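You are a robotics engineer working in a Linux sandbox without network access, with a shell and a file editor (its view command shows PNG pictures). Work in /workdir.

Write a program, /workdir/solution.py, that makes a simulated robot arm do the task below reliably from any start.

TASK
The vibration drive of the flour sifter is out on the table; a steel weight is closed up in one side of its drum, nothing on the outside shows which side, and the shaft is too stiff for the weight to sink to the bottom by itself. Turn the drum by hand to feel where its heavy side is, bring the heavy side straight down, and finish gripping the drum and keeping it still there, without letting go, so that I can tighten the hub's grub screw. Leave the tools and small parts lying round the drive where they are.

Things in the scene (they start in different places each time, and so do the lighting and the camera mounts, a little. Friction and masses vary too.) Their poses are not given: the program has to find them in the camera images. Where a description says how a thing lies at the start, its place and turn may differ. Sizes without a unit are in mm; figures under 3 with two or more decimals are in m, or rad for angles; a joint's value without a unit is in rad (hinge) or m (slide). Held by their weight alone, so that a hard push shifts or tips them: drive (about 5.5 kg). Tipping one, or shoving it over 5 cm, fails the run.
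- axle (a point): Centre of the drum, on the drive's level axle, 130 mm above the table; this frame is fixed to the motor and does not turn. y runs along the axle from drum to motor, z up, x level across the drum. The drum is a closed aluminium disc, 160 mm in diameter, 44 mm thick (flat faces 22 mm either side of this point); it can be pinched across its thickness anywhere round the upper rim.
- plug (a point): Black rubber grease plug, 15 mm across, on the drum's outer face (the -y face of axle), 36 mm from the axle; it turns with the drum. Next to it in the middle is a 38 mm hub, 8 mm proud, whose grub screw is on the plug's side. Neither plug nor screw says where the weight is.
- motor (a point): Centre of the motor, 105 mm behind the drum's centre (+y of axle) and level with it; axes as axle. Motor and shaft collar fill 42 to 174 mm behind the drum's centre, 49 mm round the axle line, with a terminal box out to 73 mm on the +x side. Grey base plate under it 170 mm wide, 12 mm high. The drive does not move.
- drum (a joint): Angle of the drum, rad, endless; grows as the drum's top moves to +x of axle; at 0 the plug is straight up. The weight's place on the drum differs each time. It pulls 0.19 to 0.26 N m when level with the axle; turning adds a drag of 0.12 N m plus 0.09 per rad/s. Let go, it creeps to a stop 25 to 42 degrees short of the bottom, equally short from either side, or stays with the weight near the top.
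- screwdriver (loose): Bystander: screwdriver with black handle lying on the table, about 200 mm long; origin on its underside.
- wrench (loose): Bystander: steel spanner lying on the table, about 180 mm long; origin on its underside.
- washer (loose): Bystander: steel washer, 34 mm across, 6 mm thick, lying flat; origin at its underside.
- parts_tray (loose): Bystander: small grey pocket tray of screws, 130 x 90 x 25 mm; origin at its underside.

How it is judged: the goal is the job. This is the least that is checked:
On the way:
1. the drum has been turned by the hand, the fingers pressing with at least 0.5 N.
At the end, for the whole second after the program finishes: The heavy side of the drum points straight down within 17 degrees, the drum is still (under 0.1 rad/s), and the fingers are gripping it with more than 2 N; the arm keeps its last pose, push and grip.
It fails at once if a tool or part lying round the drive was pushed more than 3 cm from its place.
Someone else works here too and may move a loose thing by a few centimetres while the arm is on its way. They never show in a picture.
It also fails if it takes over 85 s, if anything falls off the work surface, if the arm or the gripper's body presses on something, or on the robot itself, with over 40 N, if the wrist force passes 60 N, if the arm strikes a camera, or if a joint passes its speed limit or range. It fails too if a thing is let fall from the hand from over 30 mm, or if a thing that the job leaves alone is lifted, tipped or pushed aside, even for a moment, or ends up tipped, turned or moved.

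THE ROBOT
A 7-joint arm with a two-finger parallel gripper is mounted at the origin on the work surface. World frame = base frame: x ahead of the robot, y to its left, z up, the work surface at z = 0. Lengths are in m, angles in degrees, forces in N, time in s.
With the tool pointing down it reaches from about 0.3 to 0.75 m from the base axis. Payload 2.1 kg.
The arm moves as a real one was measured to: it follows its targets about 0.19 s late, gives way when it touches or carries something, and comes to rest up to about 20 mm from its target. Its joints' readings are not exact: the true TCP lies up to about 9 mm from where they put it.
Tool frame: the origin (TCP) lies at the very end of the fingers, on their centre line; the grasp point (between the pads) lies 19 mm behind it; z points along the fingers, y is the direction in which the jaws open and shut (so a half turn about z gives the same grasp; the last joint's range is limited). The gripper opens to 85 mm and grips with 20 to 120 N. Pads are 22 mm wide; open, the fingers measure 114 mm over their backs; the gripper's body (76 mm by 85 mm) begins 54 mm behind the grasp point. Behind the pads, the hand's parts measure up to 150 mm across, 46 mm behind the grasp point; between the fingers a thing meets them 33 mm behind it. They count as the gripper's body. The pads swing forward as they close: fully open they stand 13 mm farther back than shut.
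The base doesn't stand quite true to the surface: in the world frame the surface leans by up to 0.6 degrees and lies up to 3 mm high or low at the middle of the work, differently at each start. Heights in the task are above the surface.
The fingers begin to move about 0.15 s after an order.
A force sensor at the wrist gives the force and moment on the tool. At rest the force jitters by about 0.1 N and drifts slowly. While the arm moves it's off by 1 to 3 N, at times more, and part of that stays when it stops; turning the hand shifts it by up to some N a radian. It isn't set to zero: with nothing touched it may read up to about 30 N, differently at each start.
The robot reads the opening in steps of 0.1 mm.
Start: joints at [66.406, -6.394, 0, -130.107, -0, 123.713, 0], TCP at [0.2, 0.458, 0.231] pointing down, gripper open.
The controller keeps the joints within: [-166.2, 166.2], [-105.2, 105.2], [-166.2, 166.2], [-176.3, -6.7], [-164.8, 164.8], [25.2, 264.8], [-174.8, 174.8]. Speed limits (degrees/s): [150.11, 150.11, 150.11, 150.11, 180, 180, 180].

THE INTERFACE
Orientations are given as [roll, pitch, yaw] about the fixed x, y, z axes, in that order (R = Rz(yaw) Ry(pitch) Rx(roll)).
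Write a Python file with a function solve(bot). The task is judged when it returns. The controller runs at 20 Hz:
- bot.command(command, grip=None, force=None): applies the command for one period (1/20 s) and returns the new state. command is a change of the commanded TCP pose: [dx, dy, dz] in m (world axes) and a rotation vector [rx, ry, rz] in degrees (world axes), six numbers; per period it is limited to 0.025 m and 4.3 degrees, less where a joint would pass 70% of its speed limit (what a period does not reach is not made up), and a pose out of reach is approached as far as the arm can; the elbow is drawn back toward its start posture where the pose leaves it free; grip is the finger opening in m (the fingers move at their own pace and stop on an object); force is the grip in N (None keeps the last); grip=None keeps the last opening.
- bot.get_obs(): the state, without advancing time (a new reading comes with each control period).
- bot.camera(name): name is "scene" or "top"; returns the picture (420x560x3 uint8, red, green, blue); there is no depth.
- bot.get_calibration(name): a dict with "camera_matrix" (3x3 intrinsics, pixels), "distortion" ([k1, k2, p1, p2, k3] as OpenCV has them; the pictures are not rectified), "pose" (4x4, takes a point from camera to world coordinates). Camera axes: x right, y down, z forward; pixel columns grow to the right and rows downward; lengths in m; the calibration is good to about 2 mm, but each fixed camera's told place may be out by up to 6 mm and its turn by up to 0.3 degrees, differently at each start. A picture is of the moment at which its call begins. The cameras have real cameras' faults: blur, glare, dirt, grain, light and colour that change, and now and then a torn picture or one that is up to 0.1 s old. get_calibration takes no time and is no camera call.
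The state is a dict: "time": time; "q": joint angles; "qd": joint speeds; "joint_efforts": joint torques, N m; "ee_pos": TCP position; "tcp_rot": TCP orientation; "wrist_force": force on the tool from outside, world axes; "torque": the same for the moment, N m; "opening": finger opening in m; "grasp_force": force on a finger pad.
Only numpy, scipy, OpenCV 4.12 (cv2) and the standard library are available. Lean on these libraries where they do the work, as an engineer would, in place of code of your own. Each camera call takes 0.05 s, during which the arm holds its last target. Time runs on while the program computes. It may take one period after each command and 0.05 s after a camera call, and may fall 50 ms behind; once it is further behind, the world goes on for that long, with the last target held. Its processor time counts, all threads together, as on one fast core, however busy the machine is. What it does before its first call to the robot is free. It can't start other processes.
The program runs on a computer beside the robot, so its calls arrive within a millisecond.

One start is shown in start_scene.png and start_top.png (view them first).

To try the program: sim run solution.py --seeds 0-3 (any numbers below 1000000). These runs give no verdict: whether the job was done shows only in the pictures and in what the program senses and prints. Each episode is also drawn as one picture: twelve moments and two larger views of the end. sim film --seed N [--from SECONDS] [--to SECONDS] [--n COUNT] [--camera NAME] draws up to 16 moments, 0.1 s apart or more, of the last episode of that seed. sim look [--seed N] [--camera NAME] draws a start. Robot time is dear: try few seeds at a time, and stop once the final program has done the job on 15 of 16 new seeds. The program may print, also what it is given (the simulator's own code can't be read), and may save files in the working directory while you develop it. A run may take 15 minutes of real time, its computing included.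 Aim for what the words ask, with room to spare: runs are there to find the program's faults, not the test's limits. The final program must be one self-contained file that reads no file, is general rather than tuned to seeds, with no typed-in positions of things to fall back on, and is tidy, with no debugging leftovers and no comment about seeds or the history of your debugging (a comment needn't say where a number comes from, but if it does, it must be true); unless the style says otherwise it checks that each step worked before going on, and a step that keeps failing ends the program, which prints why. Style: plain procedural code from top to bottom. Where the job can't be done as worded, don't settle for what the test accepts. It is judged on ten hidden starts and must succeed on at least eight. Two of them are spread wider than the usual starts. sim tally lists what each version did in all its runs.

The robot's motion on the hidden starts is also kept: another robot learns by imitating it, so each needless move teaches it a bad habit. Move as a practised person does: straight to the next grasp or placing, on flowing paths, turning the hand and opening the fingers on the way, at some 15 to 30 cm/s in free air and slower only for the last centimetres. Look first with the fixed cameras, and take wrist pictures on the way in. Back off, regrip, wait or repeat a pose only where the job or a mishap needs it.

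View /workdir/start_scene.png

View /workdir/start_top.png

```bash
cd /workdir; ls -la; sim --help; sim run --help; sim look --help; sim film --help; nproc; python3 -c "import matplotlib; print(matplotlib.__version__)"
```

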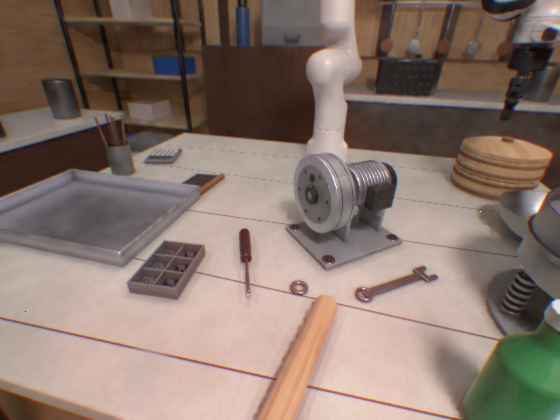

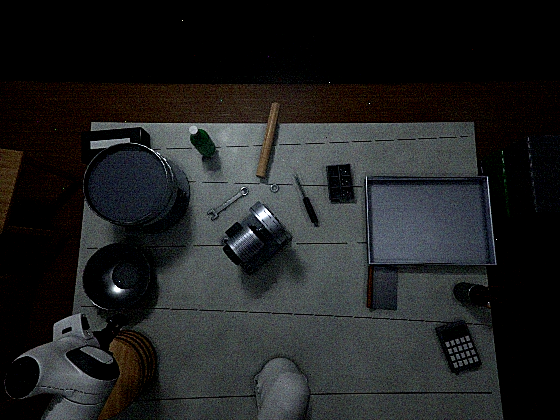

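```text
total 660
drwxr-xr-x  3 agent agent   4096 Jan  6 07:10 .
drwxr-xr-x 23 root  root    4096 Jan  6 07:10 ..
drwxr-xr-x  2 agent agent   4096 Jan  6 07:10 pics
-rw-r--r--  1 agent agent 308258 Jan  1  1970 start_scene.png
-rw-r--r--  1 agent agent 349659 Jan  1  1970 start_top.png
usage: sim [-h] {run,look,film,tally} ...

positional arguments:
  {run,look,film,tally}

options:
  -h, --help            show this help message and exit
usage: sim run [-h] [--seeds SEEDS] [--film] program

positional arguments:
  program

options:
  -h, --help     show this help message and exit
  --seeds SEEDS
  --film
usage: sim look [-h] [--seed SEED] [--camera CAMERA]

options:
  -h, --help       show this help message and exit
  --seed SEED
  --camera CAMERA
usage: sim film [-h] [--seed SEED] [--from START] [--to STOP] [--n N]
                [--camera CAMERA]

options:
  -h, --help       show this help message and exit
  --seed SEED
  --from START
  --to STOP
  --n N
  --camera CAMERA
4
Traceback (most recent call last):
  File "<string>", line 1, in <module>
    import matplotlib; print(matplotlib.__version__)
    ^^^^^^^^^^^^^^^^^
ModuleNotFoundError: No module named 'matplotlib'
```

```bash
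cd /workdir; mkdir -p data; cat > grab.py <<'E'
import numpy as np, pickle, os, time
def solve(bot):
    d={}
    for n in ("scene","top"):
        d[n]=[bot.camera(n) for _ in range(4)]
        d[n+"_cal"]=bot.get_calibration(n)
    d["obs"]=bot.get_obs()
    i=len(os.listdir("data"))
    pickle.dump(d,open("data/%d_%d.pk"%(i,int(abs(d['top_cal']['pose'][0][3])*1e6)),"wb"))
    print(i,d["scene_cal"],d["top_cal"],d["obs"])
E
time sim run grab.py --seeds 0-1; ls data pics
```

```text
seed 0: ran (1.7 s)
  peaks (forces smoothed over 0.04 s; joint_speed as a share of its limit): {'wrist_N': 0.04, 'joint_speed': 0.0}
  printed:
    0 {'camera_matrix': array([[290.65555556,   0.        , 279.5       ],
           [  0.        , 290.65555556, 209.5       ],
           [  0.        ,   0.        ,   1.        ]]), 'distortion': array([ 0.001 , -0.0002,  0.    ,  0.    ,  0.    ]), 'pose': array([[-0.22929103,  0.48244173, -0.84538488,  1.07596771],
           [ 0.97326514,  0.12562773, -0.19228273,  0.07485252],
           [ 0.01343857, -0.86687234, -0.49834903,  0.39700162],
           [ 0.        ,  0.        ,  0.        ,  1.        ]])} {'camera_matrix': array([[330.4875,   0.    , 285.8   ],
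           [  0.    , 330.4875, 208.625 ],
           [  0.    ,   0.    ,   1.    ]]), 'distortion': array([0.0532, 0.    , 0.    , 0.    , 0.    ]), 'pose': array([[ 0.01092202, -0.98507376,  0.17178593,  0.40430348],
           [-0.99992803, -0.00990645,  0.00676803, -0.03645565],
           [-0.00496522, -0.17184749, -0.98511105,  1.25992019],
           [ 0.        ,  0.        ,  0.        ,  1.        ]])} {'time': 0.4, 'q': array([ 6.64062850e+01, -6.04207490e+00,  5.42027386e-04, -1.30072078e+02,
            1.67830235e-04,  1.23718506e+02, -1.95135500e-03]), 'qd': array([ 0.0130617 , -0.00241019,  0.03630855, -0.0533705 , -0.01468275,
           -0.01265508, -0.10616325]), 'joint_efforts': array([ -0.06390388, -27.88046799,  -0.18741565,  23.29616043,
             0.66342353,   2.53726208,  -0.0622437 ]), 'ee_pos': array([0.19998401, 0.45789505, 0.22852883]), 'tcp_rot': array([-179.99990735,    0.31149744,   66.40868196]), 'wrist_force': array([  3.41305496,   6.44582122, -10.6813654 ]), 'torque': array([ 0.14414954, -0.1975375 , -0.07759799]), 'grasp_force': 0.0, 'opening': 0.08537600000000001}
seed 1: ran (1.7 s)
  peaks (forces smoothed over 0.04 s; joint_speed as a share of its limit): {'wrist_N': 0.04, 'joint_speed': 0.0}
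  printed:
    1 {'camera_matrix': array([[290.65555556,   0.        , 279.5       ],
           [  0.        , 290.65555556, 209.5       ],
           [  0.        ,   0.        ,   1.        ]]), 'distortion': array([ 0.001 , -0.0002,  0.    ,  0.    ,  0.    ]), 'pose': array([[-0.27692159,  0.51327809, -0.81231769,  1.06329768],
           [ 0.96076619,  0.13419529, -0.24273434,  0.09802406],
           [-0.01558101, -0.84766575, -0.5303018 ,  0.39031103],
           [ 0.        ,  0.        ,  0.        ,  1.        ]])} {'camera_matrix': array([[330.4875,   0.    , 285.8   ],
           [  0.    , 330.4875, 208.625 ],
           [  0.    ,   0.    ,   1.    ]]), 'distortion': array([0.0532, 0.    , 0.    , 0.    , 0.    ]), 'pose': array([[ 0.01436444, -0.98549971,  0.16906802,  0.41370829],
           [-0.99952549, -0.0187601 , -0.02443068, -0.00808836],
           [ 0.02724816, -0.16863686, -0.98530155,  1.24063295],
           [ 0.        ,  0.        ,  0.        ,  1.        ]])} {'time': 0.4, 'q': array([ 6.64054964e+01, -6.03981995e+00, -4.95459050e-04, -1.30072851e+02,
           -1.19279470e-03,  1.23717786e+02,  1.34499584e-03]), 'qd': array([ 0.0172339 , -0.07229561,  0.01614004, -0.00413266,  0.09486068,
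            0.05572691, -0.03265631]), 'joint_efforts': array([ -0.20701805, -27.65274103,  -0.33717718,  23.37980719,
             0.66975286,   2.54805708,  -0.06687273]), 'ee_pos': array([0.19999702, 0.45787474, 0.22850199]), 'tcp_rot': array([179.99905623,   0.31524513,  66.40432109]), 'wrist_force': array([ 1.05598298, -6.14456254, -2.8310962 ]), 'torque': array([-0.05739337,  0.02823552, -0.06865703]), 'grasp_force': 0.0, 'opening': 0.08537600000000001}
2 run
data:
0_404303.pk
1_413708.pk

pics:

real	0m5.987s
user	0m0.026s
sys	0m0.004s
```

```bash
cd /workdir; sed -i '/print(i/d' grab.py; sim run grab.py --seeds 2-19 >/dev/null; ls data pics; cat > sheet.py <<'E'
import pickle,glob,numpy as np,cv2
fs=sorted(glob.glob('data/*.pk'),key=lambda f:int(f[5:].split('_')[0]))
for n in('scene','top'):
    ims=[pickle.load(open(f,'rb'))[n][0][...,::-1] for f in fs]
    if n=='top': ims=[cv2.resize(i[120:330,130:410],None,fx=1.4,fy=1.4) for i in ims]
    else: ims=[cv2.resize(i[70:370,90:490],(392,294)) for i in ims]
    cv2.imwrite(f'sheet_{n}.png',np.vstack([np.hstack(ims[i:i+5]) for i in range(0,20,5)]))
E
python3 sheet.py
```

View /workdir/sheet_scene.png

View /workdir/sheet_top.png

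```text
data:
0_404303.pk
10_408365.pk
11_434897.pk
12_409854.pk
13_403572.pk
14_426900.pk
15_430865.pk
16_392224.pk
17_404895.pk
18_423843.pk
19_417918.pk
1_413708.pk
2_417550.pk
3_427566.pk
4_399074.pk
5_407519.pk
6_407921.pk
7_382459.pk
8_407849.pk
9_426625.pk

pics:
```

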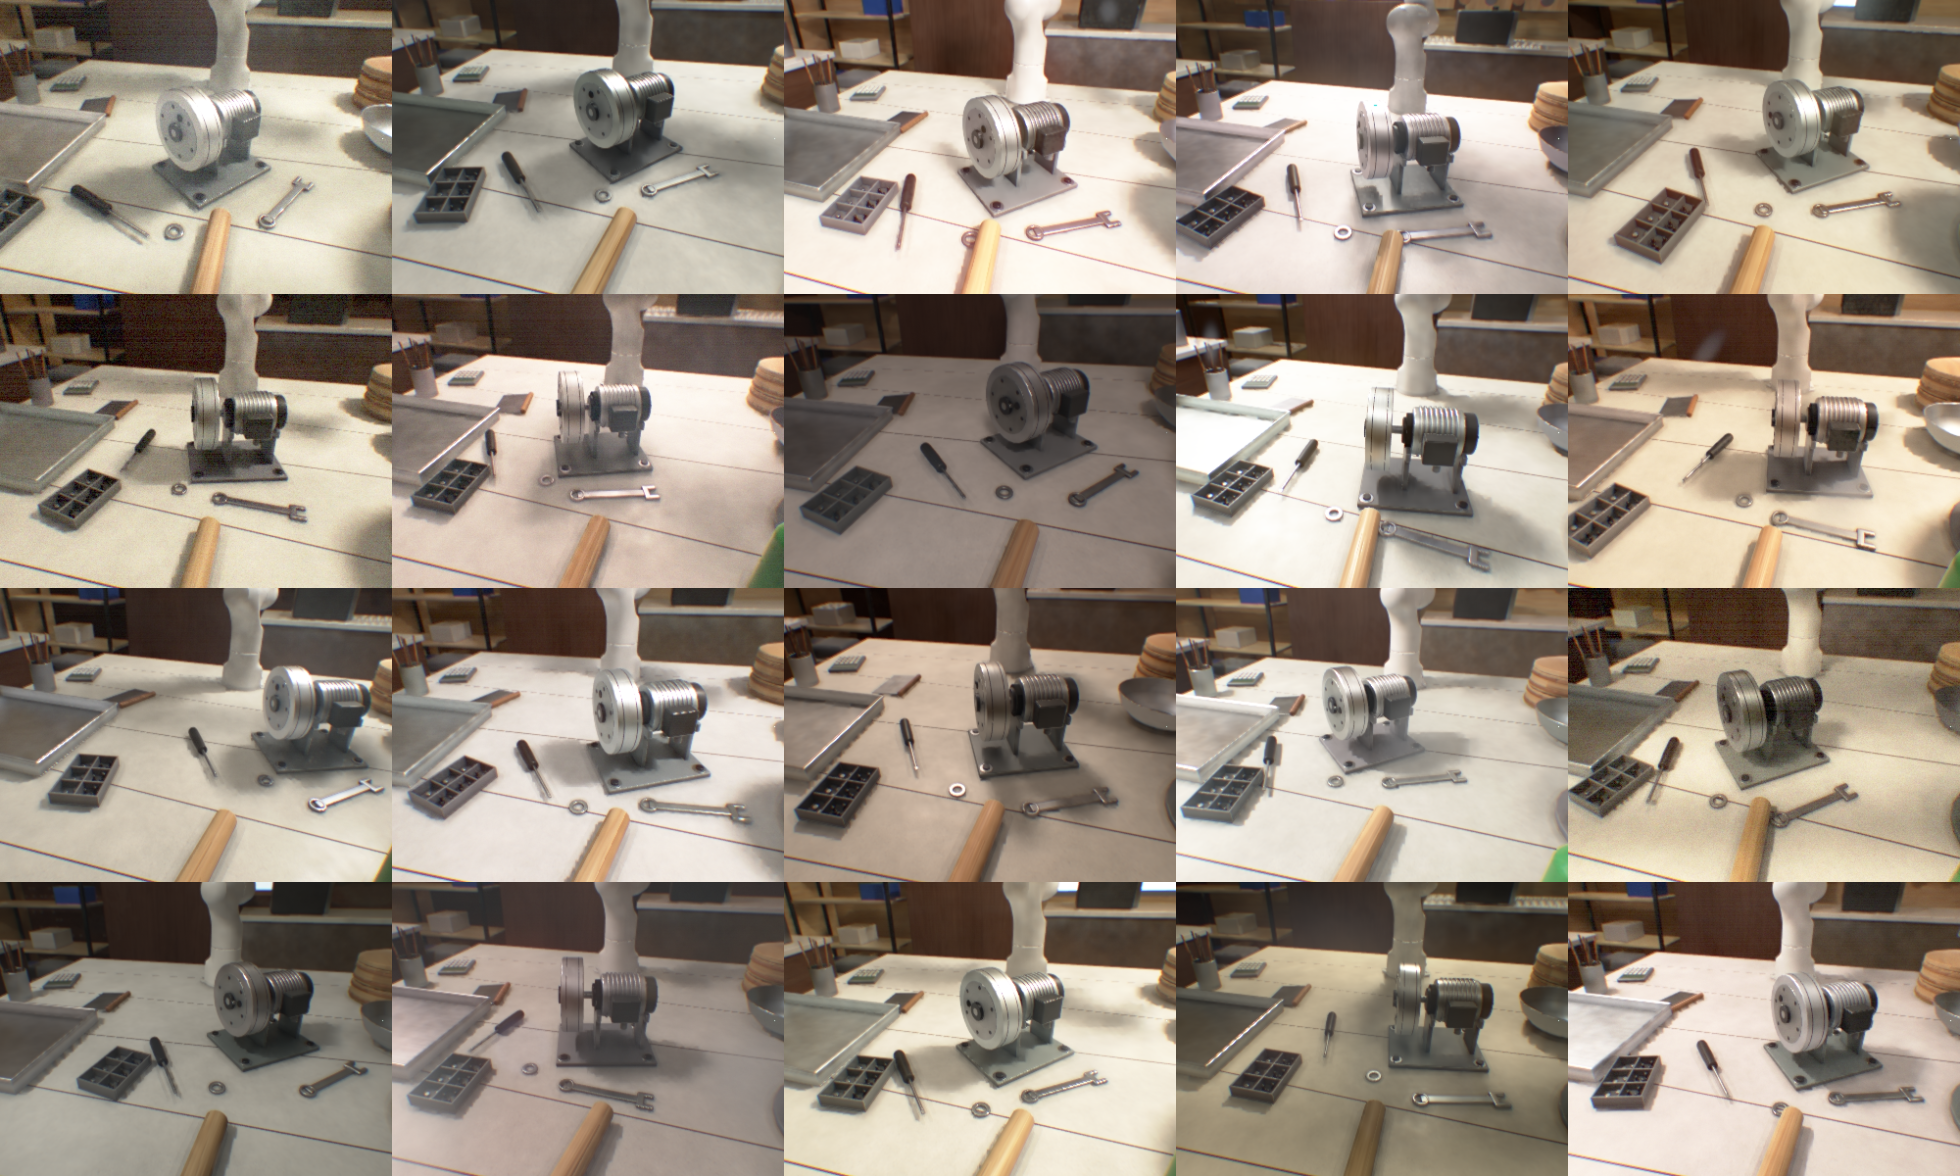

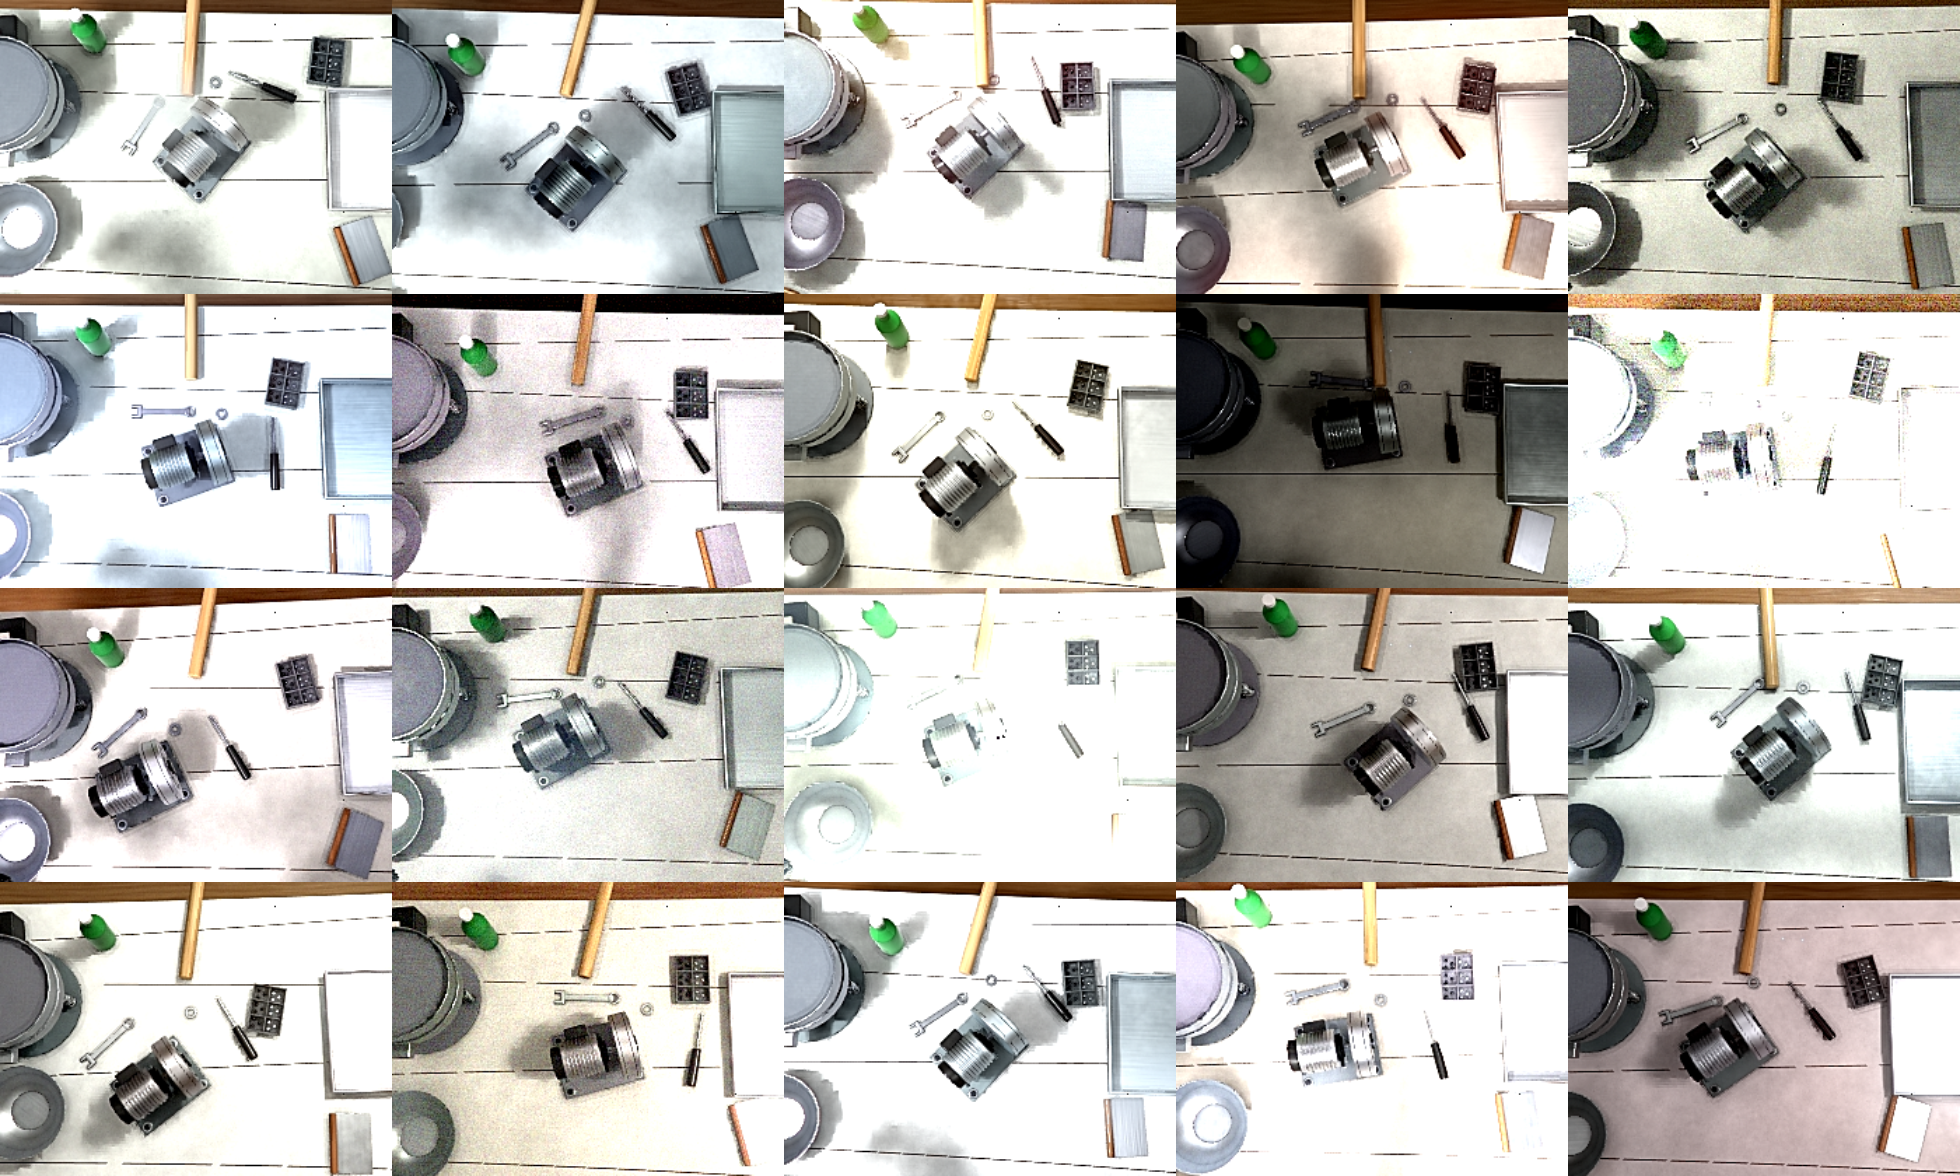

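```bash
cd /workdir; cat > zoom.py <<'E'
import pickle,glob,numpy as np,cv2
def load(i): return pickle.load(open(glob.glob(f'data/{i}_*.pk')[0],'rb'))
def proj(c,P):
    T=np.linalg.inv(c['pose']); return cv2.projectPoints(np.array(P,float).reshape(-1,3),cv2.Rodrigues(T[:3,:3])[0],T[:3,3],c['camera_matrix'],c['distortion'])[0][:,0]
if __name__=='__main__':
  rows=[]
  for n,w in(('scene',90),('top',60)):
    r=[]
    for i in (1,8,11,18):
        d=load(i); im=np.mean(d[n],0).astype(np.uint8)[...,::-1]
        u,v=proj(d[n+'_cal'],[.52,.04,.09])[0].astype(int)
        r.append(cv2.resize(im[v-w:v+w,u-w:u+w],(500,500),interpolation=cv2.INTER_CUBIC))
    rows.append(np.hstack(r))
  cv2.imwrite('z.png',np.vstack(rows))
  for i in range(20):
    d=load(i); print(i,[[int(x.mean()) for x in d[n]] for n in('scene','top')])
E
python3 zoom.py
```

View /workdir/z.png

```text
0 [[132, 134, 132, 129], [135, 135, 135, 135]]
1 [[123, 111, 118, 120], [108, 108, 108, 108]]
2 [[161, 140, 146, 145], [135, 135, 135, 135]]
3 [[134, 118, 104, 130], [112, 111, 112, 112]]
4 [[126, 118, 144, 131], [92, 91, 92, 92]]
5 [[121, 121, 98, 120], [145, 145, 145, 145]]
6 [[131, 131, 131, 131], [116, 116, 116, 116]]
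7 [[82, 73, 82, 77], [134, 134, 134, 134]]
8 [[144, 144, 150, 144], [53, 54, 51, 54]]
9 [[137, 120, 137, 137], [190, 190, 190, 190]]
10 [[120, 127, 120, 120], [136, 136, 136, 136]]
11 [[142, 141, 142, 142], [108, 108, 108, 108]]
12 [[97, 95, 95, 95], [210, 208, 210, 209]]
13 [[149, 142, 153, 142], [99, 99, 99, 99]]
14 [[126, 124, 123, 122], [123, 120, 125, 122]]
15 [[94, 94, 93, 94], [130, 130, 130, 130]]
16 [[114, 114, 114, 114], [134, 134, 134, 134]]
17 [[140, 138, 140, 141], [139, 137, 139, 138]]
18 [[89, 84, 89, 89], [188, 188, 188, 188]]
19 [[143, 143, 138, 140], [91, 91, 91, 91]]
```

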